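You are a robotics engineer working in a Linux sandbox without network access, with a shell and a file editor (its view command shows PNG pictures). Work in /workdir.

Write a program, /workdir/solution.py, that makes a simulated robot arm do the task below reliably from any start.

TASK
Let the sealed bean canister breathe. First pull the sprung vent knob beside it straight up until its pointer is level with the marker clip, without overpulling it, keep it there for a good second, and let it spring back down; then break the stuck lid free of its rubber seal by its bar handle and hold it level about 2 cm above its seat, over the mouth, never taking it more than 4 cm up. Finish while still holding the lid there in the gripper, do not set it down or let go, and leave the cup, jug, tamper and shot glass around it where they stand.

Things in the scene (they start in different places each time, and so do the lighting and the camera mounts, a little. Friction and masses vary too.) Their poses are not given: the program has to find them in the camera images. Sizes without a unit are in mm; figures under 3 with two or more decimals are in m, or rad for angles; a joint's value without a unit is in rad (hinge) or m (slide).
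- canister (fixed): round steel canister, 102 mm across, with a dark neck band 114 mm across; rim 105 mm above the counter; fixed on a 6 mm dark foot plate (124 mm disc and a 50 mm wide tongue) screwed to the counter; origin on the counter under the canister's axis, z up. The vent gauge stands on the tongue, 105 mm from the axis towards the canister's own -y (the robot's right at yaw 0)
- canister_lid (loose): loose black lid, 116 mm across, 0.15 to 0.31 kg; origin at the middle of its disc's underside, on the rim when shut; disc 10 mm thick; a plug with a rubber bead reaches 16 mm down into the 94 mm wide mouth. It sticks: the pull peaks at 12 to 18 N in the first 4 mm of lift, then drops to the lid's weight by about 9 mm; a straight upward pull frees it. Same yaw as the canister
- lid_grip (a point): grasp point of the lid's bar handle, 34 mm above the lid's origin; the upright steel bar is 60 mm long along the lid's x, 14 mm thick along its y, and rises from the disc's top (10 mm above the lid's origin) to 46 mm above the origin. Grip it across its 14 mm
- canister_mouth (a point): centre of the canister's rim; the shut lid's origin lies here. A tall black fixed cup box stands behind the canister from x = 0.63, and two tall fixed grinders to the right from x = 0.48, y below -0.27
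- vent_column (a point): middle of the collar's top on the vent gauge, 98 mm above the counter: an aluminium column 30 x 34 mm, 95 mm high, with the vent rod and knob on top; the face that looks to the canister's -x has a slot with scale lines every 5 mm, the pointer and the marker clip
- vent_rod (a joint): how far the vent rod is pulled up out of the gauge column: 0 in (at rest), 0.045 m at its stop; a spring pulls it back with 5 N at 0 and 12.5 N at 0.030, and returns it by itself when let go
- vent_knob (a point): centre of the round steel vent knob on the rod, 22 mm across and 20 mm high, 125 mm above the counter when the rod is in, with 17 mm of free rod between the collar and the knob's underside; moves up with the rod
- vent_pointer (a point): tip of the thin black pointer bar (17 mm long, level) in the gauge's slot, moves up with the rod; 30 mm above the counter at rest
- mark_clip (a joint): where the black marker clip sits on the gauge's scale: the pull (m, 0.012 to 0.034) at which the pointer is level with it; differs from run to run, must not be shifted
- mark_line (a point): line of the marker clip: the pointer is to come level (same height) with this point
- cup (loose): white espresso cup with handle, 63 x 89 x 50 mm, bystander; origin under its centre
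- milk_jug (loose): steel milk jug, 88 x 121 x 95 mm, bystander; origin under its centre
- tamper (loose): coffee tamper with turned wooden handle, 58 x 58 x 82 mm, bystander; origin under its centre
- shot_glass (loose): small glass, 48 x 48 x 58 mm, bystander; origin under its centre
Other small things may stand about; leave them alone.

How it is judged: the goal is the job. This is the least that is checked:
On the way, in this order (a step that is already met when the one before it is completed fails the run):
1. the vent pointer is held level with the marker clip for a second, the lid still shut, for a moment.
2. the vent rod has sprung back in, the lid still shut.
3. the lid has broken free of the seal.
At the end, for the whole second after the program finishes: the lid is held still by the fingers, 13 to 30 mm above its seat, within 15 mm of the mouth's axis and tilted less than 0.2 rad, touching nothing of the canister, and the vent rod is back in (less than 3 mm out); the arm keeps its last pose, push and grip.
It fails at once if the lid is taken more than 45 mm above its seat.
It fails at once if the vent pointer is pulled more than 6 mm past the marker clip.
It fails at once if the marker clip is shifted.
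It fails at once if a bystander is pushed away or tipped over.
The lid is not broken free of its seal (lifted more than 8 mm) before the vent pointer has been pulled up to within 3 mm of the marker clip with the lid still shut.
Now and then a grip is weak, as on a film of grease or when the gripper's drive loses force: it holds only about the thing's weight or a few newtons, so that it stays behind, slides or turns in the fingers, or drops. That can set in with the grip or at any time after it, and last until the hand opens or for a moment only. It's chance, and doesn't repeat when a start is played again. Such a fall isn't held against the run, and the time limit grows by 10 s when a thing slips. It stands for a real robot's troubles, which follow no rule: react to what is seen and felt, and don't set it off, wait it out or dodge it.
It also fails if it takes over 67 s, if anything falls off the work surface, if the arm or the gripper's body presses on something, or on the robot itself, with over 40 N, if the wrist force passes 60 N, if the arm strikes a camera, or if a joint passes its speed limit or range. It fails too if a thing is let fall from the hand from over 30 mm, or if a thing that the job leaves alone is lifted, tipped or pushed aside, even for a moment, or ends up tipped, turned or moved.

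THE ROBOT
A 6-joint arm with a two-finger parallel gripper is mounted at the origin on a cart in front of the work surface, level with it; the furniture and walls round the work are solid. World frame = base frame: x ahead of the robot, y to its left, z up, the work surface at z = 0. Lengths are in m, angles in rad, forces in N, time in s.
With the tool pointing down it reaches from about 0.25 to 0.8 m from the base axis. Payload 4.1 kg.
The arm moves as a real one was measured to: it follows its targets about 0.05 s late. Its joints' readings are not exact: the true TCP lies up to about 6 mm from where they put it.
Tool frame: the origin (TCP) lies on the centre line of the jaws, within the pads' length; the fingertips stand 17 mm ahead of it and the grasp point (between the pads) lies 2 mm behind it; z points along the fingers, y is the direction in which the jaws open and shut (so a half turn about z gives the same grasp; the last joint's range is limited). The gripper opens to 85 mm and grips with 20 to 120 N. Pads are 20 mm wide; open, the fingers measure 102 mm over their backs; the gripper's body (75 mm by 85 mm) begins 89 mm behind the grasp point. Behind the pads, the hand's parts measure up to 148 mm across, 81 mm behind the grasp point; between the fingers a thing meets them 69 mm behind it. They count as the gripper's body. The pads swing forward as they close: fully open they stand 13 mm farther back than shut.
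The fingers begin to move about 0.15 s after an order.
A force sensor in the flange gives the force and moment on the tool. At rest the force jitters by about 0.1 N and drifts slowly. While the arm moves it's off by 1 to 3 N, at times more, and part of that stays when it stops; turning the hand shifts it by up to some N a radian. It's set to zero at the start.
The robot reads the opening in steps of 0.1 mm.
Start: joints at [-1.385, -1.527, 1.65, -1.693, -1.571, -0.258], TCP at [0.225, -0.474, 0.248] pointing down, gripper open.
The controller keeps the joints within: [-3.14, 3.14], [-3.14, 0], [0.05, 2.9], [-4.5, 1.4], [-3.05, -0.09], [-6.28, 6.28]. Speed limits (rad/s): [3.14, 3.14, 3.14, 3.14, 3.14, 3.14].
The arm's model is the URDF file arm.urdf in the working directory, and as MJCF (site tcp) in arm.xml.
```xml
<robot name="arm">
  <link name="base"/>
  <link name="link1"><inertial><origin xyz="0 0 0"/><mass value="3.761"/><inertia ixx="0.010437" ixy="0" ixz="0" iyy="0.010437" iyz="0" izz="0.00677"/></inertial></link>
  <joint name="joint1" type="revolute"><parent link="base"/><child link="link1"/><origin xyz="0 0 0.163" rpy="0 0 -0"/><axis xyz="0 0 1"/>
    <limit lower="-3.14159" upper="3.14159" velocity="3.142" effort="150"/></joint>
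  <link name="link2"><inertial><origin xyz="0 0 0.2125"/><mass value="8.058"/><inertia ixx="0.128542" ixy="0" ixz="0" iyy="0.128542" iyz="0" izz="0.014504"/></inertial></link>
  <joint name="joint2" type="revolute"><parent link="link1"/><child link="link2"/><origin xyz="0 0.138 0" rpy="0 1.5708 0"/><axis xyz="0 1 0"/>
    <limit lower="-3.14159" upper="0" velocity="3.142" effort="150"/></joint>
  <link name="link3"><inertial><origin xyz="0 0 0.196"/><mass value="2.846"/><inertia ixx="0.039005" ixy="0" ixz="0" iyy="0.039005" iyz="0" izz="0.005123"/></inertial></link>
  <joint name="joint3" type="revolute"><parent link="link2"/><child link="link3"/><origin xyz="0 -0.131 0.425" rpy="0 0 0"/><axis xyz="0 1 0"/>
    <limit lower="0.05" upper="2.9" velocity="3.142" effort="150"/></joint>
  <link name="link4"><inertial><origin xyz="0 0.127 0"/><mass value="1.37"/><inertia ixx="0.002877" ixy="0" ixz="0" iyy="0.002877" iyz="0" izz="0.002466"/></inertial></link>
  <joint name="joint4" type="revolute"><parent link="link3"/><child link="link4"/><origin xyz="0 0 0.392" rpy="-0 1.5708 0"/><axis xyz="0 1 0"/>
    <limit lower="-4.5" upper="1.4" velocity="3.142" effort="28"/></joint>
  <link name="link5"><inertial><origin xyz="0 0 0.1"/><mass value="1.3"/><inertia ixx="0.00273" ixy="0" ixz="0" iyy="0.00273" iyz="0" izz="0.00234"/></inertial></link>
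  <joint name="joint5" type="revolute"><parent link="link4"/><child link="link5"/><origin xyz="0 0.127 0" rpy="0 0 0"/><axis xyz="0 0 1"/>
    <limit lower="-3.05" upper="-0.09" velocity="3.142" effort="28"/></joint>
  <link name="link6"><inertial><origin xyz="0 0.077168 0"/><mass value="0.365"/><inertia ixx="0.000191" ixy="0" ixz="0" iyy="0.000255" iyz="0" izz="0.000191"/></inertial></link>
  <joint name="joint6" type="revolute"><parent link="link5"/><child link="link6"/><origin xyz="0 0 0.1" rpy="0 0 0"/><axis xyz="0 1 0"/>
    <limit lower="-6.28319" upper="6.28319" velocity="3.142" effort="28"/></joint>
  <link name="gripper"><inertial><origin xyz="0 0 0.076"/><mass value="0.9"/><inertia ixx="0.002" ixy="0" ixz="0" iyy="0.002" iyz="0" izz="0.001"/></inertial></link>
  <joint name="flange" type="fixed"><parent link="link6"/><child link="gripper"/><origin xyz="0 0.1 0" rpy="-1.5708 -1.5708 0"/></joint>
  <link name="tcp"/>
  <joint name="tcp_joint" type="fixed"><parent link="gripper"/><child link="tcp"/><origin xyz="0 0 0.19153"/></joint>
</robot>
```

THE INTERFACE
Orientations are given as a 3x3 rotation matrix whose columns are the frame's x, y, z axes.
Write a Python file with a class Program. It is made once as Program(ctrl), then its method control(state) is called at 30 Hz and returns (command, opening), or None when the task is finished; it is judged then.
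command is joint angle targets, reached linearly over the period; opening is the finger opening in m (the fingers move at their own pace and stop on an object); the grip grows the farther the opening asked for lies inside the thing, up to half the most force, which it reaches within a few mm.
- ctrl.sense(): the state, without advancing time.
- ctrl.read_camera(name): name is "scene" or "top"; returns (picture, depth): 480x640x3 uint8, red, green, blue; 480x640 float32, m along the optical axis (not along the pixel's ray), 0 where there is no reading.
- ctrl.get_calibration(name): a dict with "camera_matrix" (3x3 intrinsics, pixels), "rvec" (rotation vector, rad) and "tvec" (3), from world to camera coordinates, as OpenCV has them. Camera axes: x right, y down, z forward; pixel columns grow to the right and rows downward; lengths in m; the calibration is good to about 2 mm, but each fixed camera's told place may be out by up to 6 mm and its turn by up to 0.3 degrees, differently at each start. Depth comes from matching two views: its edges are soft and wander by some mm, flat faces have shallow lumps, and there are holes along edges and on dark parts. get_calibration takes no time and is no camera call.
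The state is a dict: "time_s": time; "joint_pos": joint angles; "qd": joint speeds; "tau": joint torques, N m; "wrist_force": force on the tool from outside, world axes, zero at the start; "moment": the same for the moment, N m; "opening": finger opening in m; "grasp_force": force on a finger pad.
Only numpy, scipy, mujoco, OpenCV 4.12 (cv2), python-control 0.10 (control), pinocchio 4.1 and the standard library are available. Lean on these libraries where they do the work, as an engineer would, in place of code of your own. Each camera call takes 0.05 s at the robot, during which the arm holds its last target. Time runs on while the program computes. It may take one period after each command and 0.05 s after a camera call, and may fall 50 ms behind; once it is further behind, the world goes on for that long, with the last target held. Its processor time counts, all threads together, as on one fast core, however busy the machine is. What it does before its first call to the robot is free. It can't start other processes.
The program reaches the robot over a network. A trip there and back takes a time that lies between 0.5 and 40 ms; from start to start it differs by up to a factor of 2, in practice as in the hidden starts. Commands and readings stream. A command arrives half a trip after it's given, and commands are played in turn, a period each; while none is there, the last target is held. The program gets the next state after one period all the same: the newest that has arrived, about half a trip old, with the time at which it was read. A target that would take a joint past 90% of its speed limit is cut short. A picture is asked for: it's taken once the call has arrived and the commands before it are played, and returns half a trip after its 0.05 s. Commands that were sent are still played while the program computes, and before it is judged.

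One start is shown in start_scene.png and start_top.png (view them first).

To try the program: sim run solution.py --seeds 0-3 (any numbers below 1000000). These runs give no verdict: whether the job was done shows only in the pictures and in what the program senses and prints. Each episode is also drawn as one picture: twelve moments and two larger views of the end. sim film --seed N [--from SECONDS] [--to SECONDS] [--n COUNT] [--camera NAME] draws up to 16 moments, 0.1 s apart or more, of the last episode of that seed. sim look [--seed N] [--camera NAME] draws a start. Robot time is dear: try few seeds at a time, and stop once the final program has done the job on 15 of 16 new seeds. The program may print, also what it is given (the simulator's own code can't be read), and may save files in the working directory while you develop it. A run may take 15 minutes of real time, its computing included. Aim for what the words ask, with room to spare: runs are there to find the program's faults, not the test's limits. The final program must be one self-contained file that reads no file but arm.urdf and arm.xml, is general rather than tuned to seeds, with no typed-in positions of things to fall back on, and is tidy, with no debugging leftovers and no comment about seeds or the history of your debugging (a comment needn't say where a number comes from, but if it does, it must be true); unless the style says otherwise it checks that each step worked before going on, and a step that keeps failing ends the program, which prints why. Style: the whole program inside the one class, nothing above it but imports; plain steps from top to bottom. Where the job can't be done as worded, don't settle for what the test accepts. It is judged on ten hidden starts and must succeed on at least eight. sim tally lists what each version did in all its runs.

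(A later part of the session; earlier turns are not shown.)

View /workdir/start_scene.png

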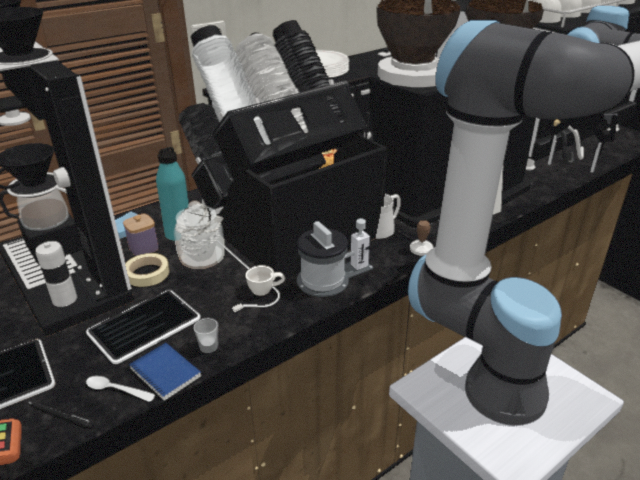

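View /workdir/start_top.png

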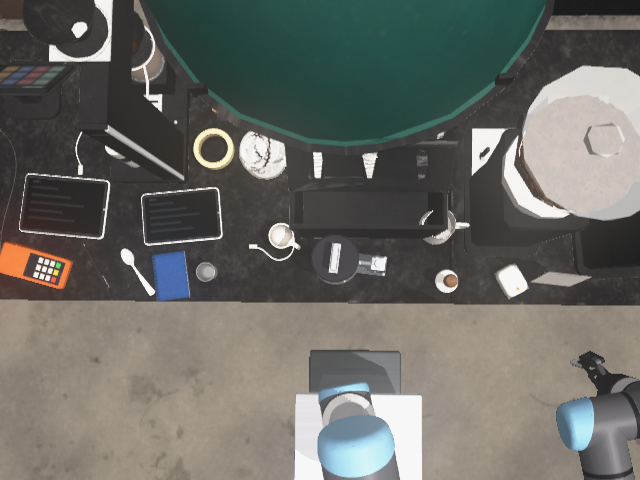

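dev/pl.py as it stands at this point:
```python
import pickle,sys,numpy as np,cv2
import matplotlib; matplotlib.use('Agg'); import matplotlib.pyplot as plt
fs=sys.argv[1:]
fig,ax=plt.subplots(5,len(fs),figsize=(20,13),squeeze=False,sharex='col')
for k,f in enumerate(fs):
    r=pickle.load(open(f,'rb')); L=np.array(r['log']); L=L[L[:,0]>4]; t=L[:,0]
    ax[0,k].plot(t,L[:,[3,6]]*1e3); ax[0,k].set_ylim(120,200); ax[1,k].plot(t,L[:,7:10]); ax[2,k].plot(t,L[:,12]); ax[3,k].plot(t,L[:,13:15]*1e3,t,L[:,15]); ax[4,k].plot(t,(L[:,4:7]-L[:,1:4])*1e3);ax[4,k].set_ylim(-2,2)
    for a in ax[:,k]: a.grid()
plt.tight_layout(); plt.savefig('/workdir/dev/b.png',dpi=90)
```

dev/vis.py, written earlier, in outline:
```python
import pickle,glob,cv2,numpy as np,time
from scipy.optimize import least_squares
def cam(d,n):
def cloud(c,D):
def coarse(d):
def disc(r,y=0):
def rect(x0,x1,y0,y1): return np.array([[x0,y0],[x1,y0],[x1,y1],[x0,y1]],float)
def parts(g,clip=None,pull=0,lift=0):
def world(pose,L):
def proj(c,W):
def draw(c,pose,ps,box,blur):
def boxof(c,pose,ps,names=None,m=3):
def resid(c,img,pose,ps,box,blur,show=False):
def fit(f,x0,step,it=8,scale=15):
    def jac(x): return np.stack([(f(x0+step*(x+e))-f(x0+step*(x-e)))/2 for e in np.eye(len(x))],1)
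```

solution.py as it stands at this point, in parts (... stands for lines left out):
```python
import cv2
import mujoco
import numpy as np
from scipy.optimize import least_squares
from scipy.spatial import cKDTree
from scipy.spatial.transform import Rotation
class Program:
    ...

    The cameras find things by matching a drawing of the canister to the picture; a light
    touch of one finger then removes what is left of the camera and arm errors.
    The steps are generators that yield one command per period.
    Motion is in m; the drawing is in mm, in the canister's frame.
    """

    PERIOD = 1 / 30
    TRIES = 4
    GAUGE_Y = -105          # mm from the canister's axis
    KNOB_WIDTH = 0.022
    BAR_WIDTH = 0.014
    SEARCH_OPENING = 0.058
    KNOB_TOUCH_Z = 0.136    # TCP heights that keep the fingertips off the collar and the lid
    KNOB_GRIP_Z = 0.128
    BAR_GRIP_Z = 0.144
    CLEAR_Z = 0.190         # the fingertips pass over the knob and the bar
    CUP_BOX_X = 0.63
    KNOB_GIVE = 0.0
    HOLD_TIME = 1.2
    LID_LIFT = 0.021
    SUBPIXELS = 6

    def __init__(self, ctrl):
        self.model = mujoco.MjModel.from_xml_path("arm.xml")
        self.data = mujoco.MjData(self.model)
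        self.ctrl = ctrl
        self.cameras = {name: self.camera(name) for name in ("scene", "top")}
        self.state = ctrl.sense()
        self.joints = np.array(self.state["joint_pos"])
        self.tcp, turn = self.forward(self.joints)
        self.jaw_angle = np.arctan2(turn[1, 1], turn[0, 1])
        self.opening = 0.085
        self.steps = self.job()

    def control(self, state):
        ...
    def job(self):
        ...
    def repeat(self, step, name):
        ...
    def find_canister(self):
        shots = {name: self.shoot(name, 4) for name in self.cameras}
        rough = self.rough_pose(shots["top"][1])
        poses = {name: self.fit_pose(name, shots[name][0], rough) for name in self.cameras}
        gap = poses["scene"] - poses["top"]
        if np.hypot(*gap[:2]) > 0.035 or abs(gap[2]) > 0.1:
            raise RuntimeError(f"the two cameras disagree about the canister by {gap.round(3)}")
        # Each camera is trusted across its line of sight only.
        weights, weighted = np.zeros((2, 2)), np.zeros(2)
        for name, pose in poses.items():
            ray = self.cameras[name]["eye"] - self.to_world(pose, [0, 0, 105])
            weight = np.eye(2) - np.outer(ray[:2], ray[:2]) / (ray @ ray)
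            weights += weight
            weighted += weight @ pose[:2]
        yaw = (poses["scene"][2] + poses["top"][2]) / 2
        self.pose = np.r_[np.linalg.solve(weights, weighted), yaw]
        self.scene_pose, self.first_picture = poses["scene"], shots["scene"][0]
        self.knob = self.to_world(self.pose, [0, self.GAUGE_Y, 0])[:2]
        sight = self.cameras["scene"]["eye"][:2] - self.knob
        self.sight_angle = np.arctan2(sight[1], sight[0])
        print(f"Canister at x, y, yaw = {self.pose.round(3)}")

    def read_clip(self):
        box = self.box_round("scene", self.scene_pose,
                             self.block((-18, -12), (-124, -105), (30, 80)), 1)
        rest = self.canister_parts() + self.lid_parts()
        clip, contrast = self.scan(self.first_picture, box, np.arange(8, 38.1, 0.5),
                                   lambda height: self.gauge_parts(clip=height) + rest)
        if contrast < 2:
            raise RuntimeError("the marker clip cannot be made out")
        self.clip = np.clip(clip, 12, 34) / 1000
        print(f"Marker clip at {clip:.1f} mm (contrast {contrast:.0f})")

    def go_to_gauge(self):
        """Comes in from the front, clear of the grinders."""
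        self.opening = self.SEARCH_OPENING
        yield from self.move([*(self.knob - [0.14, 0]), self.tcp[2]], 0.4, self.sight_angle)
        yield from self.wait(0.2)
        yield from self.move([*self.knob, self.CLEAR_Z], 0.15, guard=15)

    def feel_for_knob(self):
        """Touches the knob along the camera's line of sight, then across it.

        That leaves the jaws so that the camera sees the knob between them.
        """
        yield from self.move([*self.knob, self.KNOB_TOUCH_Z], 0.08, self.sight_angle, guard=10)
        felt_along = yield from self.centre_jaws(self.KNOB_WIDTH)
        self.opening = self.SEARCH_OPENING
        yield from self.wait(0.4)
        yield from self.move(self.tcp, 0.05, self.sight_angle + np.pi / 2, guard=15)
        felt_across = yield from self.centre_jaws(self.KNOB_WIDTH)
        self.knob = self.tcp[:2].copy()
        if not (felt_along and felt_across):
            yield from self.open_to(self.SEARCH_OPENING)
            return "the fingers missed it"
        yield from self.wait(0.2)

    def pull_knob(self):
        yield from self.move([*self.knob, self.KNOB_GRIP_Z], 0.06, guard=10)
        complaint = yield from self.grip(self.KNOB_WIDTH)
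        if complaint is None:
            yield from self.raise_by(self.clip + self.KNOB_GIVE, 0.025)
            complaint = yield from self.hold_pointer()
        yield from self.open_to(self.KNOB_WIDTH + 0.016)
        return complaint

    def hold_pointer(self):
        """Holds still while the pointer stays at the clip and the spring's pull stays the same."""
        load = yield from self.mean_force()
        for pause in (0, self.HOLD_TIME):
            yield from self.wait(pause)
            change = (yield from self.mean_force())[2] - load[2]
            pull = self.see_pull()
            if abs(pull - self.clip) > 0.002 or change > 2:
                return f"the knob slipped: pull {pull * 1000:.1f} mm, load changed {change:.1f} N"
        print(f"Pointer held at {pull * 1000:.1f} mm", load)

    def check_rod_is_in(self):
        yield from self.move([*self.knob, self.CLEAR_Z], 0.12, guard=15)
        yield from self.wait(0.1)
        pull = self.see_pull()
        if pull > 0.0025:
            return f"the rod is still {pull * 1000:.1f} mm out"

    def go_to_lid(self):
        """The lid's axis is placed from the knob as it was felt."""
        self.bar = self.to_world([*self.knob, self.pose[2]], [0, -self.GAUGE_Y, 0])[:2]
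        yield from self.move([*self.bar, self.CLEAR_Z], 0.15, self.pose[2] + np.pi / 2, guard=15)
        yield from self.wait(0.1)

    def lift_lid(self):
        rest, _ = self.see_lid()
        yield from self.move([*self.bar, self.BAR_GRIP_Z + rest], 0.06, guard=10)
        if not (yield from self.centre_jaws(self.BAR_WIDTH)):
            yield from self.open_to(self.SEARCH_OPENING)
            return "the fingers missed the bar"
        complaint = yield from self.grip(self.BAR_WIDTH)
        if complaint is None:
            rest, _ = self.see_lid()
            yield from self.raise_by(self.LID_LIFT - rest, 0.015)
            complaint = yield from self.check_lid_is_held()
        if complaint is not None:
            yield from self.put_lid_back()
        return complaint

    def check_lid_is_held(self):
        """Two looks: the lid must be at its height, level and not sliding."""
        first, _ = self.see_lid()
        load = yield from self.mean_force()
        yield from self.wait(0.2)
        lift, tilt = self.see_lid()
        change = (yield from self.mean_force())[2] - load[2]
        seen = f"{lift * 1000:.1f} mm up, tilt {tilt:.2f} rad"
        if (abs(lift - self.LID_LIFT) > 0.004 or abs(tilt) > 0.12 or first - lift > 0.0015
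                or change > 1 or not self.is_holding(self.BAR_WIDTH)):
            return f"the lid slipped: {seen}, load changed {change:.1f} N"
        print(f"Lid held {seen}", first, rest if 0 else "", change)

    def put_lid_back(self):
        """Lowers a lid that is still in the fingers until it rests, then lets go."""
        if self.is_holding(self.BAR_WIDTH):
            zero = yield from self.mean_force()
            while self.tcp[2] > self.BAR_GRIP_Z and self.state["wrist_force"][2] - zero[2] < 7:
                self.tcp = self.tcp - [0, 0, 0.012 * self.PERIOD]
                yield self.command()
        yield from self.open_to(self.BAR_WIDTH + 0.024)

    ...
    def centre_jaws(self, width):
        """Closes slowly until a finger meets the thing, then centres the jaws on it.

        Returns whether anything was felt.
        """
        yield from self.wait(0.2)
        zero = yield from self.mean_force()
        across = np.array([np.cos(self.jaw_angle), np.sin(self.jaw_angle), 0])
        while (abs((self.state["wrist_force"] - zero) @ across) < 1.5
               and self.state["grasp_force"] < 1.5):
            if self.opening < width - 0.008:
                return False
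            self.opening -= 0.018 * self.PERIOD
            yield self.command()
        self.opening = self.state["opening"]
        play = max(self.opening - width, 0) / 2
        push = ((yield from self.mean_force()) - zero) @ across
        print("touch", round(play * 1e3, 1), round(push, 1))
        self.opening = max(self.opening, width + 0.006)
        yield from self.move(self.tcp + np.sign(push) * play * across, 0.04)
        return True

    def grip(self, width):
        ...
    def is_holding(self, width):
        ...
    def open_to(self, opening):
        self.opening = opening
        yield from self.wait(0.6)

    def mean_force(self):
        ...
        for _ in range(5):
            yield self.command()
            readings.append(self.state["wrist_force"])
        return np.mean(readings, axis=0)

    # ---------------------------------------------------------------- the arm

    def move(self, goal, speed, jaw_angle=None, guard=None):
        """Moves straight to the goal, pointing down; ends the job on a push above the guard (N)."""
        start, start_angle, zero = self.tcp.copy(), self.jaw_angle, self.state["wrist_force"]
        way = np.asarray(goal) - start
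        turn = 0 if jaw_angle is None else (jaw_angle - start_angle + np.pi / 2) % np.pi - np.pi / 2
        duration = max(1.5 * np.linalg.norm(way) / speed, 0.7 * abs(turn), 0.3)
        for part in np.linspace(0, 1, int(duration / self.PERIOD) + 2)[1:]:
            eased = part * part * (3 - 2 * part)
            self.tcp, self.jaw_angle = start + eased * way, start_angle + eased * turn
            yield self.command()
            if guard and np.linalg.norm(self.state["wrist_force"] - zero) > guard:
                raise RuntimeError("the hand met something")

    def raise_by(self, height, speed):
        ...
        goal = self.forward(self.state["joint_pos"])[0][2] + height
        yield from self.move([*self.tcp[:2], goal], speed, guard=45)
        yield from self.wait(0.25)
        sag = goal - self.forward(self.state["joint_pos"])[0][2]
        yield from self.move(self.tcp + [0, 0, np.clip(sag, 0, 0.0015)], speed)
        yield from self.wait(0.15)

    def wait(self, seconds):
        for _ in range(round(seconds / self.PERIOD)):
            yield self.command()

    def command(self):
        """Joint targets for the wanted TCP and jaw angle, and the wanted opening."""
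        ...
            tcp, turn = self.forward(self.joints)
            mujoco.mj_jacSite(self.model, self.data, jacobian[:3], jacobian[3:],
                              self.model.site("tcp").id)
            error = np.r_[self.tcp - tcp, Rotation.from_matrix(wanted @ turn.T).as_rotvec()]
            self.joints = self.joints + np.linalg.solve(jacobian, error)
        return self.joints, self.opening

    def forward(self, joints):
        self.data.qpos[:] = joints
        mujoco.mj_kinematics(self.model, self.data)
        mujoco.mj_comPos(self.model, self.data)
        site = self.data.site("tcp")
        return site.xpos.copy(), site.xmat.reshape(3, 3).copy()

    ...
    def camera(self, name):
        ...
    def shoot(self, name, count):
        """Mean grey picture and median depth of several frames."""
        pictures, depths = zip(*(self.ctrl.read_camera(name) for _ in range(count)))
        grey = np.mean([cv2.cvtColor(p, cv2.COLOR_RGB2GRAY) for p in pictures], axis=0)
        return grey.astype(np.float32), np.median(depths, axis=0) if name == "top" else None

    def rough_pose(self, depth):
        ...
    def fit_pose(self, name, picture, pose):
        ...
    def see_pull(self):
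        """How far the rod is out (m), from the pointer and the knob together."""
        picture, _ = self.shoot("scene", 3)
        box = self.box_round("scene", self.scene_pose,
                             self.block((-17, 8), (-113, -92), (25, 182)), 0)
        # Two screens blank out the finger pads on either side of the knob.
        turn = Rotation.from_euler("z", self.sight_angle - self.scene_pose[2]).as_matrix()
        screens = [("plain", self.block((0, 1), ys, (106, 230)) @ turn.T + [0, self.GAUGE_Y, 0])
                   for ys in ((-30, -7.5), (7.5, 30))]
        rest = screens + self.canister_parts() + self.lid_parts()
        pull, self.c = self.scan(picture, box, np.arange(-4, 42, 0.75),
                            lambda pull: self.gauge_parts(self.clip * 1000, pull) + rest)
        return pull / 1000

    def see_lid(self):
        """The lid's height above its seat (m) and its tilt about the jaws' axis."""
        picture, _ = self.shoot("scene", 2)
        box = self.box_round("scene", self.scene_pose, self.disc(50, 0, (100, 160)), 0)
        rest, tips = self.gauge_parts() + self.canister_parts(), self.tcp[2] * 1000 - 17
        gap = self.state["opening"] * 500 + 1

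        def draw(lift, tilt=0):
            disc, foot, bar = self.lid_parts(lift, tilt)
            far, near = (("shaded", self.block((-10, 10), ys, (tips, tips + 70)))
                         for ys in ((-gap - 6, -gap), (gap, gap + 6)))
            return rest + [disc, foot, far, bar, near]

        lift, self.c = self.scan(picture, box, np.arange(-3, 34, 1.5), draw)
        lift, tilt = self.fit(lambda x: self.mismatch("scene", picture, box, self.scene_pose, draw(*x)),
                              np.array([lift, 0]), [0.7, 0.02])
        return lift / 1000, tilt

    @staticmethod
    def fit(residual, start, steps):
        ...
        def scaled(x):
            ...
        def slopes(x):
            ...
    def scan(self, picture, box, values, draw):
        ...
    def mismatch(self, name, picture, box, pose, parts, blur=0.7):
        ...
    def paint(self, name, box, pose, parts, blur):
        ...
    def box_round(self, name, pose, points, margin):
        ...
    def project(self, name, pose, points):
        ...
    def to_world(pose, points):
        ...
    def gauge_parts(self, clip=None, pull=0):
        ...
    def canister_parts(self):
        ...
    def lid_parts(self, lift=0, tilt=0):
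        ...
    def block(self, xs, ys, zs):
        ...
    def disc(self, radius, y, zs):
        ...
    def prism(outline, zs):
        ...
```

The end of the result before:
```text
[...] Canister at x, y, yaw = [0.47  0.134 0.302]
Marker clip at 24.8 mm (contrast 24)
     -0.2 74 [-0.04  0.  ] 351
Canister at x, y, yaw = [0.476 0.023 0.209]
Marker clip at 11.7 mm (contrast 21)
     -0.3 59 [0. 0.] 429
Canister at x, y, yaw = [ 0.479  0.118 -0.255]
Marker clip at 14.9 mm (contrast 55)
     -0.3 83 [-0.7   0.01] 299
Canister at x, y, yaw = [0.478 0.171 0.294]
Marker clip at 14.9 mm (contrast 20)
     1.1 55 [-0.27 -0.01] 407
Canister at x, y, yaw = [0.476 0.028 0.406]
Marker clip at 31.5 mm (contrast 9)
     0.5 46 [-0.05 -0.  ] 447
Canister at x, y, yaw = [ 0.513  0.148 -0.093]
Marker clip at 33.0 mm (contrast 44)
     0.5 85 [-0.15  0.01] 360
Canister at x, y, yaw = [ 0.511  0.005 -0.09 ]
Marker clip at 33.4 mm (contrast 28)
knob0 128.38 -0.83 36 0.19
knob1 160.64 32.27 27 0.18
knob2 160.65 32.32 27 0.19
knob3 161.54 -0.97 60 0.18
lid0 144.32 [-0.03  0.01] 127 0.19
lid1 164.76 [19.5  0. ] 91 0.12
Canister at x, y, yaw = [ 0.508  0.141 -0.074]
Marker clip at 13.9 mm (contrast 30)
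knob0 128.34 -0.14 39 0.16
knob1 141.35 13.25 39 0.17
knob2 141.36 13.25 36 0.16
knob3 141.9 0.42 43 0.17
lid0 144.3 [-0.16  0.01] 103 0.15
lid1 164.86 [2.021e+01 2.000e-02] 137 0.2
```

```bash
cd /workdir; sed -i '/    KNOB_GIVE = 0.0/d; s/self.clip + self.KNOB_GIVE/self.clip/; s/LID_LIFT = 0.021/LID_LIFT = 0.022/; s/, first, rest if 0 else "", change)/, first, change)/' solution.py; cat solution.py dev/wrap.txt > rec.py; sim run rec.py --seeds 0,3,4,12,20,21
```

```text
seed 0: ran (32.62 s, 2.06 s of it while the program computed)
  peaks (forces smoothed over 0.04 s; joint_speed as a share of its limit): {'wrist_N': 22.56, 'joint_speed': 0.67}
  printed:
    Canister at x, y, yaw = [0.481 0.104 0.411]
    Marker clip at 29.5 mm (contrast 16)
    touch 2.4 -7.0
    touch 0.1 2.2
    Pointer held at 28.4 mm [  6.00684494 -10.7550978  -14.37592916]
    touch 0.1 0.7
    Lid held 21.2 mm up, tilt -0.01 rad 0.021054209747737043 0.06585602921277678
    Done at 31.3 s
    /workdir/dev/r_60284.pkl
seed 3: ran (41.76 s, 1.62 s of it while the program computed)
  peaks (forces smoothed over 0.04 s; joint_speed as a share of its limit): {'wrist_N': 22.15, 'joint_speed': 0.67}
  printed:
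    Canister at x, y, yaw = [0.461 0.031 0.154]
    Marker clip at 28.6 mm (contrast 22)
    touch 0.4 7.5
    touch 0.4 -5.0
    Pointer held at 27.6 mm [  0.58741161  -6.22473702 -14.13154922]
    touch 0.3 1.6
    32.8 s, lifting the lid: the lid slipped: -0.0 mm up, tilt -0.00 rad, load changed 0.1 N
    touch 0.0 1.7
    Lid held 20.5 mm up, tilt 0.00 rad 0.020491199519203227 -0.02418058730679018
    Done at 40.4 s
    /workdir/dev/r_54620.pkl
seed 4: ran (32.07 s, 1.4 s of it while the program computed)
  peaks (forces smoothed over 0.04 s; joint_speed as a share of its limit): {'wrist_N': 21.17, 'joint_speed': 0.67}
  printed:
    Canister at x, y, yaw = [ 0.511  0.088 -0.22 ]
    Marker clip at 32.1 mm (contrast 38)
    touch 7.1 -7.2
    touch 0.0 -0.7
    Pointer held at 31.3 mm [  8.22221876   2.24781533 -14.08989849]
    touch 0.0 -0.3
    Lid held 21.6 mm up, tilt 0.03 rad 0.021875979151257805 -0.11709945241759145
    Done at 30.7 s
    /workdir/dev/r_56584.pkl
seed 12: ran (31.82 s, 1.47 s of it while the program computed)
  peaks (forces smoothed over 0.04 s; joint_speed as a share of its limit): {'wrist_N': 22.69, 'joint_speed': 0.67}
  printed:
    Canister at x, y, yaw = [0.475 0.028 0.406]
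    Marker clip at 31.5 mm (contrast 9)
    touch 3.4 -7.6
    touch 1.6 -7.2
    Pointer held at 31.3 mm [  4.15457005  -1.53648764 -13.75161783]
    touch 0.0 0.5
    Lid held 21.5 mm up, tilt 0.00 rad 0.021415653487644345 -0.06830199877561327
    Done at 30.5 s
    /workdir/dev/r_31040.pkl
seed 20: ran (31.23 s, 1.46 s of it while the program computed)
  peaks (forces smoothed over 0.04 s; joint_speed as a share of its limit): {'wrist_N': 20.39, 'joint_speed': 0.67}
  printed:
    Canister at x, y, yaw = [0.479 0.081 0.28 ]
    Marker clip at 23.6 mm (contrast 30)
    touch 1.3 10.0
    touch 5.2 7.1
    Pointer held at 23.0 mm [  9.62193896  -5.60207821 -11.48839716]
    touch 0.7 4.2
    Lid held 21.6 mm up, tilt 0.01 rad 0.021590100144777243 0.01084982553235836
    Done at 29.9 s
    /workdir/dev/r_34802.pkl
seed 21: ran (31.86 s, 1.52 s of it while the program computed)
  peaks (forces smoothed over 0.04 s; joint_speed as a share of its limit): {'wrist_N': 19.65, 'joint_speed': 0.67}
  printed:
    Canister at x, y, yaw = [ 0.511  0.104 -0.212]
    Marker clip at 33.0 mm (contrast 36)
    touch 0.7 7.4
    touch 5.2 -7.8
    Pointer held at 34.2 mm [  2.02715476  -4.41798177 -13.96233769]
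    touch 0.1 -0.1
    Lid held 21.4 mm up, tilt 0.01 rad 0.021553234333454307 -0.08833669583451753
    Done at 30.5 s
    /workdir/dev/r_28411.pkl
seed 0 drawn, picture: /workdir/pics/film_22_0.png
seed 3 drawn, picture: /workdir/pics/film_22_3.png
seed 4 drawn, picture: /workdir/pics/film_22_4.png
seed 12 drawn, picture: /workdir/pics/film_22_12.png
seed 20 drawn, picture: /workdir/pics/film_22_20.png
seed 21 drawn, picture: /workdir/pics/film_22_21.png
6 run
```

```bash
cd /workdir; python3 dev/pl.py dev/r_60284.pkl dev/r_54620.pkl dev/r_34802.pkl
cat > dev/cr.py <<'E'
import sys; sys.path.insert(0,'/workdir/dev')
from vis import *
ims=[]
for f in sys.argv[1:]:
    r=pickle.load(open(f,'rb')); c=cam({'scene_cal':r['cal']['scene']},'scene'); P=r['pics']
    u,v=proj(c,world(r['vars']['scene_pose'],[0,-35,105])).round().astype(int)
    k=[i for i in range(8,len(P)) if P[i][4][2]>.185][0]
    ims+=[np.mean([p[2] for p in q],0)[v-45:v+35,u-38:u+38,::-1]*1.4 for q in (P[k-3:k],P[-2:])]
ims+=[ims[0]*0]*(-len(ims)%6)
M=np.vstack([np.hstack(ims[i:i+6]) for i in range(0,len(ims),6)])
cv2.imwrite('/workdir/dev/a.png',cv2.resize(np.clip(M,0,255).astype(np.uint8),None,fx=4.3,fy=4.3,interpolation=cv2.INTER_CUBIC))
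E
python3 dev/cr.py dev/r_{60284,54620,56584,31040,34802,28411}.pkl; sim tally
```

View /workdir/dev/a.png

View /workdir/dev/b.png

```text
version 1, probe.py: 4 runs, on seeds 0-3; peak wrist force 0 N, highest fall 0 mm, largest shift of a thing to be left alone 0 mm
version 2, probe.py: 10 runs, on seeds 4-13; peak wrist force 0 N, highest fall 0 mm, largest shift of a thing to be left alone 0 mm
version 3, rec.py: 2 runs, on seeds 2,5; peak wrist force 21 N, highest fall 0 mm, largest shift of a thing to be left alone 0 mm
version 4, rec.py: 6 runs, on seeds 0,3-4,12,20-21; peak wrist force 23 N, highest fall 0 mm, largest shift of a thing to be left alone 0 mm
The program as it stands hasn't run.
```

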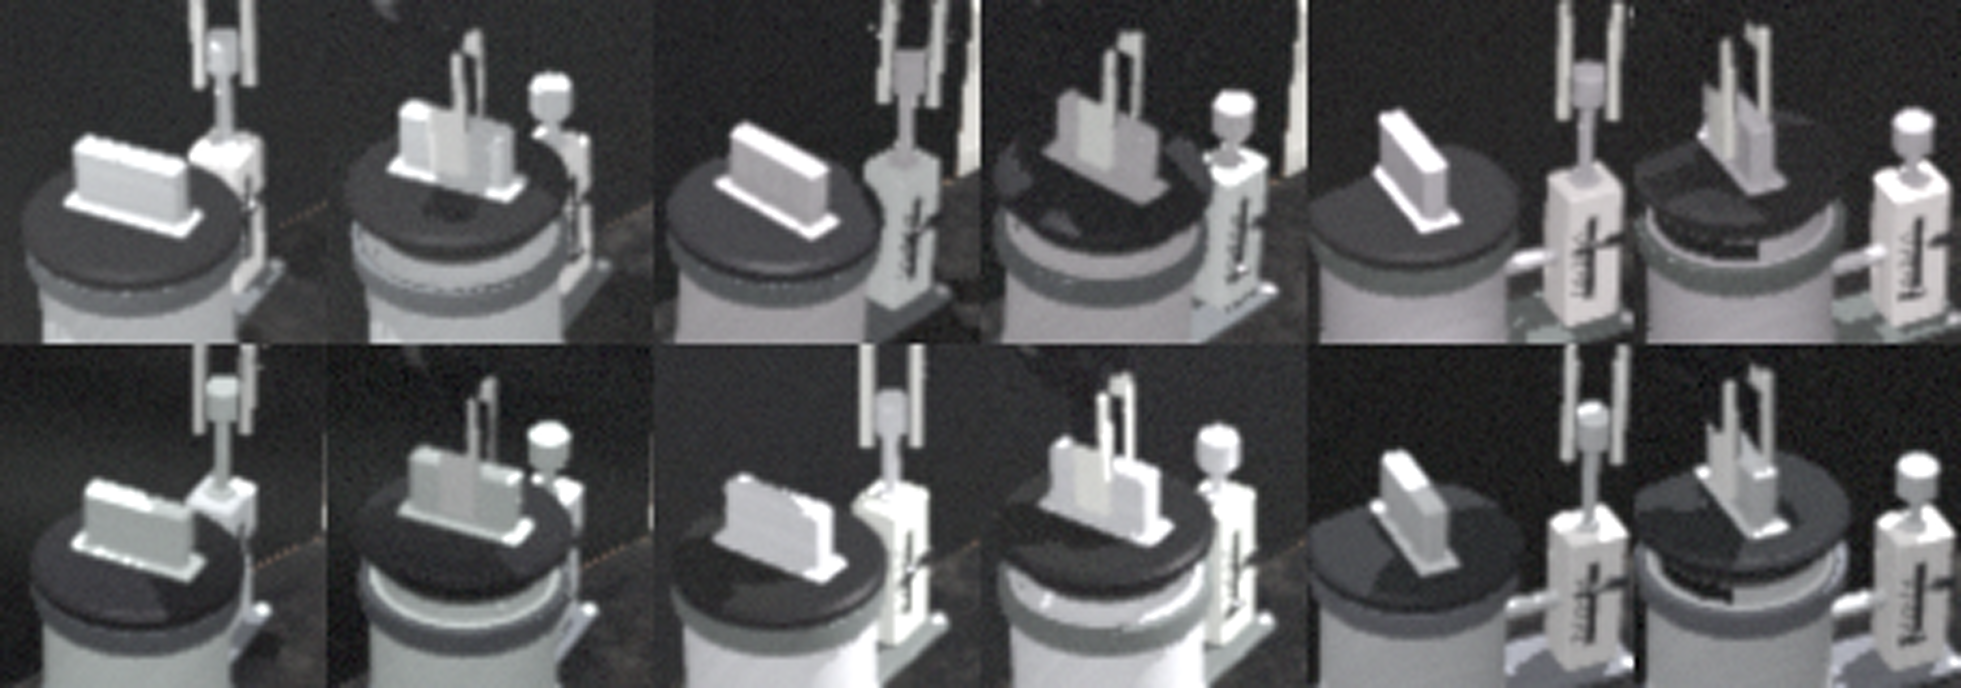

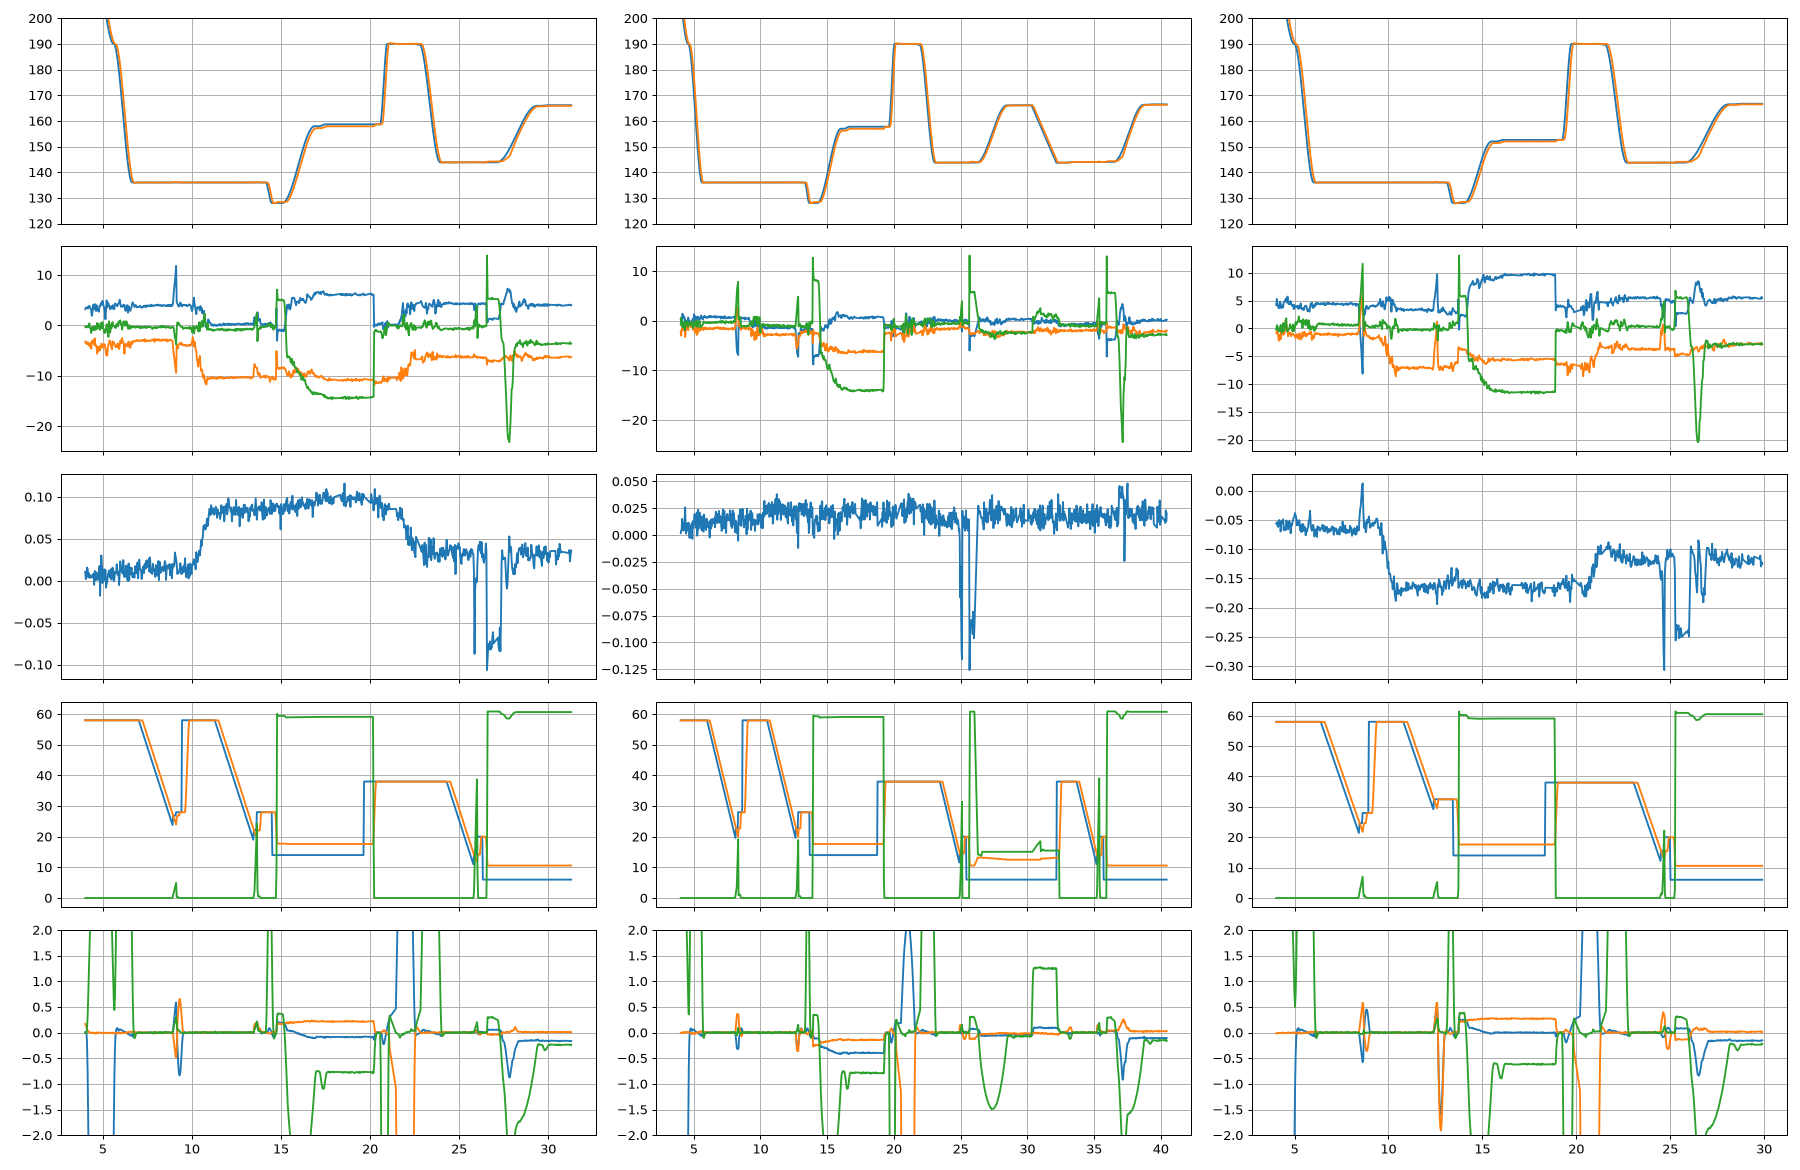

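```bash
cd /workdir; cat > dev/ed2.py <<'E'
s=open('solution.py').read()
def sub(a,b,new):
    global s
    i=s.index(a); j=s.index(b,i); s=s[:i]+new+s[j:]
def rep(a,b):
    global s
    assert a in s,a
    s=s.replace(a,b)
sub("    PERIOD =","    def __init__",'''    PERIOD = 1 / 30
    TRIES = 4
    GAUGE_Y = -105          # mm from the canister's axis
    KNOB_WIDTH = 0.022
    BAR_WIDTH = 0.014
    CUP_BOX_X = 0.63
    SEARCH_OPENING = 0.058
    GRIP_OPENING = 0.038
    KNOB_TOUCH_Z = 0.136    # TCP heights that keep the fingertips off the collar and the lid
    KNOB_GRIP_Z = 0.128
    BAR_GRIP_Z = 0.144
    CLEAR_Z = 0.180         # the fingertips pass over the knob and the bar
    PAD_GIVE = 0.0004       # added to the pull, as the knob lags the hand a little
    HOLD_TIME = 1.0
    LID_LIFT = 0.022
    SUBPIXELS = 6

''')
sub("    def go_to_gauge","    def hold_pointer",'''    def go_to_gauge(self):
        """Comes in from the front, clear of the grinders."""
        self.opening = self.SEARCH_OPENING
        yield from self.move([*(self.knob - [0.14, 0]), self.tcp[2]], 0.35, self.sight_angle)
        yield from self.wait(0.2)
        yield from self.travel([*self.knob, self.CLEAR_Z])

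    def feel_for_knob(self):
        """Touches the knob along the camera's line of sight, then across it.

        That leaves the jaws so that the camera sees the knob between them.
        """
        if not (yield from self.lower_to(self.KNOB_TOUCH_Z)):
            return "a finger came down on something"
        felt = []
        for angle in (self.sight_angle, self.sight_angle + np.pi / 2):
            yield from self.open_to(self.SEARCH_OPENING)
            yield from self.travel(self.tcp, angle)
            felt.append((yield from self.centre_jaws(self.KNOB_WIDTH)))
        if not all(felt):
            return "the fingers missed it"
        self.knob = self.tcp[:2].copy()
        yield from self.wait(0.2)

    def pull_knob(self):
        if not (yield from self.lower_to(self.KNOB_GRIP_Z)):
            return "a finger came down on something"
        complaint = yield from self.grip(self.KNOB_WIDTH)
        if complaint is None:
            yield from self.raise_by(self.clip + self.PAD_GIVE, 0.025)
            complaint = yield from self.hold_pointer()
        yield from self.open_to(self.GRIP_OPENING)
        return complaint

''')
rep("abs(pull - self.clip) > 0.002 or","abs(pull - self.clip) > 0.0024 or")
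rep(''' mm", load)''',''' mm")''')
rep("self.move([*self.knob, self.CLEAR_Z], 0.12, guard=15)","self.travel([*self.knob, self.CLEAR_Z])")
sub("    def go_to_lid","        if not (yield from self.centre_jaws(self.BAR",'''    def go_to_lid(self):
        """The lid's axis is placed from the knob as it was felt."""
        axis = self.to_world([*self.knob, self.pose[2]], [0, -self.GAUGE_Y, 0])
        yield from self.travel([*axis[:2], self.CLEAR_Z], self.pose[2] + np.pi / 2)
        yield from self.wait(0.1)

    def lift_lid(self):
        rest, _ = self.see_lid()
        if not (yield from self.lower_to(self.BAR_GRIP_Z + max(rest, 0))):
            return "a finger came down on something"
''')
sub("    def check_lid_is_held","    def put_lid_back",'''    def check_lid_is_held(self):
        """Two looks: the lid must be at its height, level, firmly held and not sliding."""
        first, _ = self.see_lid()
        load = yield from self.mean_force()
        lift, tilt = self.see_lid()
        change = (yield from self.mean_force())[2] - load[2]
        squeeze = self.state["grasp_force"]
        seen = f"{lift * 1000:.1f} mm up, tilt {tilt:.2f} rad, grip {squeeze:.0f} N"
        placed = abs(lift - self.LID_LIFT) < 0.004 and abs(tilt) < 0.12
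        steady = first - lift < 0.0015 and change < 1
        if not (placed and steady and squeeze > 35):
            return f"the lid slipped: {seen}, load changed {change:.1f} N"
        print(f"Lid held {seen}")

''')
rep("self.open_to(self.BAR_WIDTH + 0.024)","self.open_to(self.GRIP_OPENING)")
rep('''        print("touch", round(play * 1e3, 1), round(push, 1))
''','')
rep('''        self.opening = opening
        yield from self.wait(0.6)
''','''        if self.opening < opening:
            self.opening = opening
            yield from self.wait(0.6)
''')
sub("    def move(self","    def wait(self",'''    def travel(self, goal, jaw_angle=None):
        """A move through free space. The guard allows for the sensor's shift as the hand turns."""
        if not (yield from self.move(goal, 0.15, jaw_angle, guard=25)):
            raise RuntimeError("the hand met something on its way")

    def lower_to(self, height):
        """Goes down slowly and returns True; if it meets something, rises and opens wider."""
        if (yield from self.move([*self.tcp[:2], height], 0.04, guard=10)):
            return True
        yield from self.move([*self.tcp[:2], self.CLEAR_Z], 0.06)
        yield from self.open_to(min(self.state["opening"] + 0.012, 0.085))
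        return False

    def raise_by(self, height, speed):
        """Rises straight up, and makes up for the arm's sag under the load."""
        goal = self.measured_tcp()[2] + height
        if not (yield from self.move([*self.tcp[:2], goal], speed, guard=45)):
            raise RuntimeError("what is gripped does not come up")
        yield from self.wait(0.25)
        sag = goal - self.measured_tcp()[2]
        yield from self.move(self.tcp + [0, 0, np.clip(sag, 0, 0.0015)], speed)
        yield from self.wait(0.15)

    def move(self, goal, speed, jaw_angle=None, guard=np.inf):
        """Moves straight, pointing down; stops and returns False on a push above the guard (N)."""
        start, start_angle, zero = self.tcp.copy(), self.jaw_angle, self.state["wrist_force"]
        way = np.asarray(goal) - start
        turn = 0 if jaw_angle is None else (jaw_angle - start_angle + np.pi / 2) % np.pi - np.pi / 2
        duration = max(1.5 * np.linalg.norm(way) / speed, 0.8 * abs(turn), 0.3)
        for part in np.linspace(0, 1, int(duration / self.PERIOD) + 2)[1:]:
            eased = part * part * (3 - 2 * part)
            self.tcp, self.jaw_angle = start + eased * way, start_angle + eased * turn
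            yield self.command()
            if np.linalg.norm(self.state["wrist_force"] - zero) > guard:
                self.tcp = self.measured_tcp()
                yield self.command()
                return False
        return True

''')
rep('''    def forward(self''','''    def measured_tcp(self):
        return self.forward(self.state["joint_pos"])[0]

    def forward(self''')
rep('''        pull, self.c = self.scan(picture, box, np.arange(-4, 42, 0.75),
                            lambda''','''        pull, _ = self.scan(picture, box, np.arange(-4, 42, 0.75),
                            lambda''')
rep("lift, self.c =","lift, _ =")
rep('''        lift, tilt = self.fit(lambda x: self.mismatch("scene", picture, box, self.scene_pose, draw(*x)),
                              np.array([lift, 0]), [0.7, 0.02])''','''        lift, tilt = self.fit(
            lambda x: self.mismatch("scene", picture, box, self.scene_pose, draw(*x)),
            np.array([lift, 0]), [0.7, 0.02])''')
rep('''        print(f"Marker clip at {clip:.1f} mm (contrast {contrast:.0f})")''','''        print(f"Marker clip at {clip:.1f} mm")''')
rep('"""Mean grey picture and median depth of several frames."""','"""Mean grey picture and mean depth of several frames; depth is 0 where any has a hole."""')
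rep('''np.median(depths, axis=0) if name == "top" else None''','''np.mean(depths, axis=0) * np.all(depths, axis=0)''')
rep('''"""Mean grey picture and mean depth of several frames; depth is 0 where any has a hole."""''','''"""Mean grey picture of several frames, and their depth maps."""''')
rep('''np.mean(depths, axis=0) * np.all(depths, axis=0)''','depths')
rep('self.rough_pose(shots["top"][1])','self.rough_pose(np.median(shots["top"][1][:3], axis=0))')
rep('''        load = yield from self.mean_force()
        lift, tilt''','''        load = yield from self.mean_force()
        lift, tilt''')
open('solution.py','w').write(s)
E
python3 dev/ed2.py; rm pics/look*; for i in $(seq 30 53); do sim look --seed $i >/dev/null; done; python3 - <<'E'
import cv2,glob,numpy as np
ims=[cv2.imread(f)[180:320,240:420] for f in sorted(glob.glob('/workdir/pics/look*'))]
cv2.imwrite('/workdir/dev/a.png',cv2.resize(np.vstack([np.hstack(ims[i:i+6]) for i in range(0,24,6)]),None,fx=1.8,fy=1.8,interpolation=cv2.INTER_CUBIC))
E
```

View /workdir/dev/a.png

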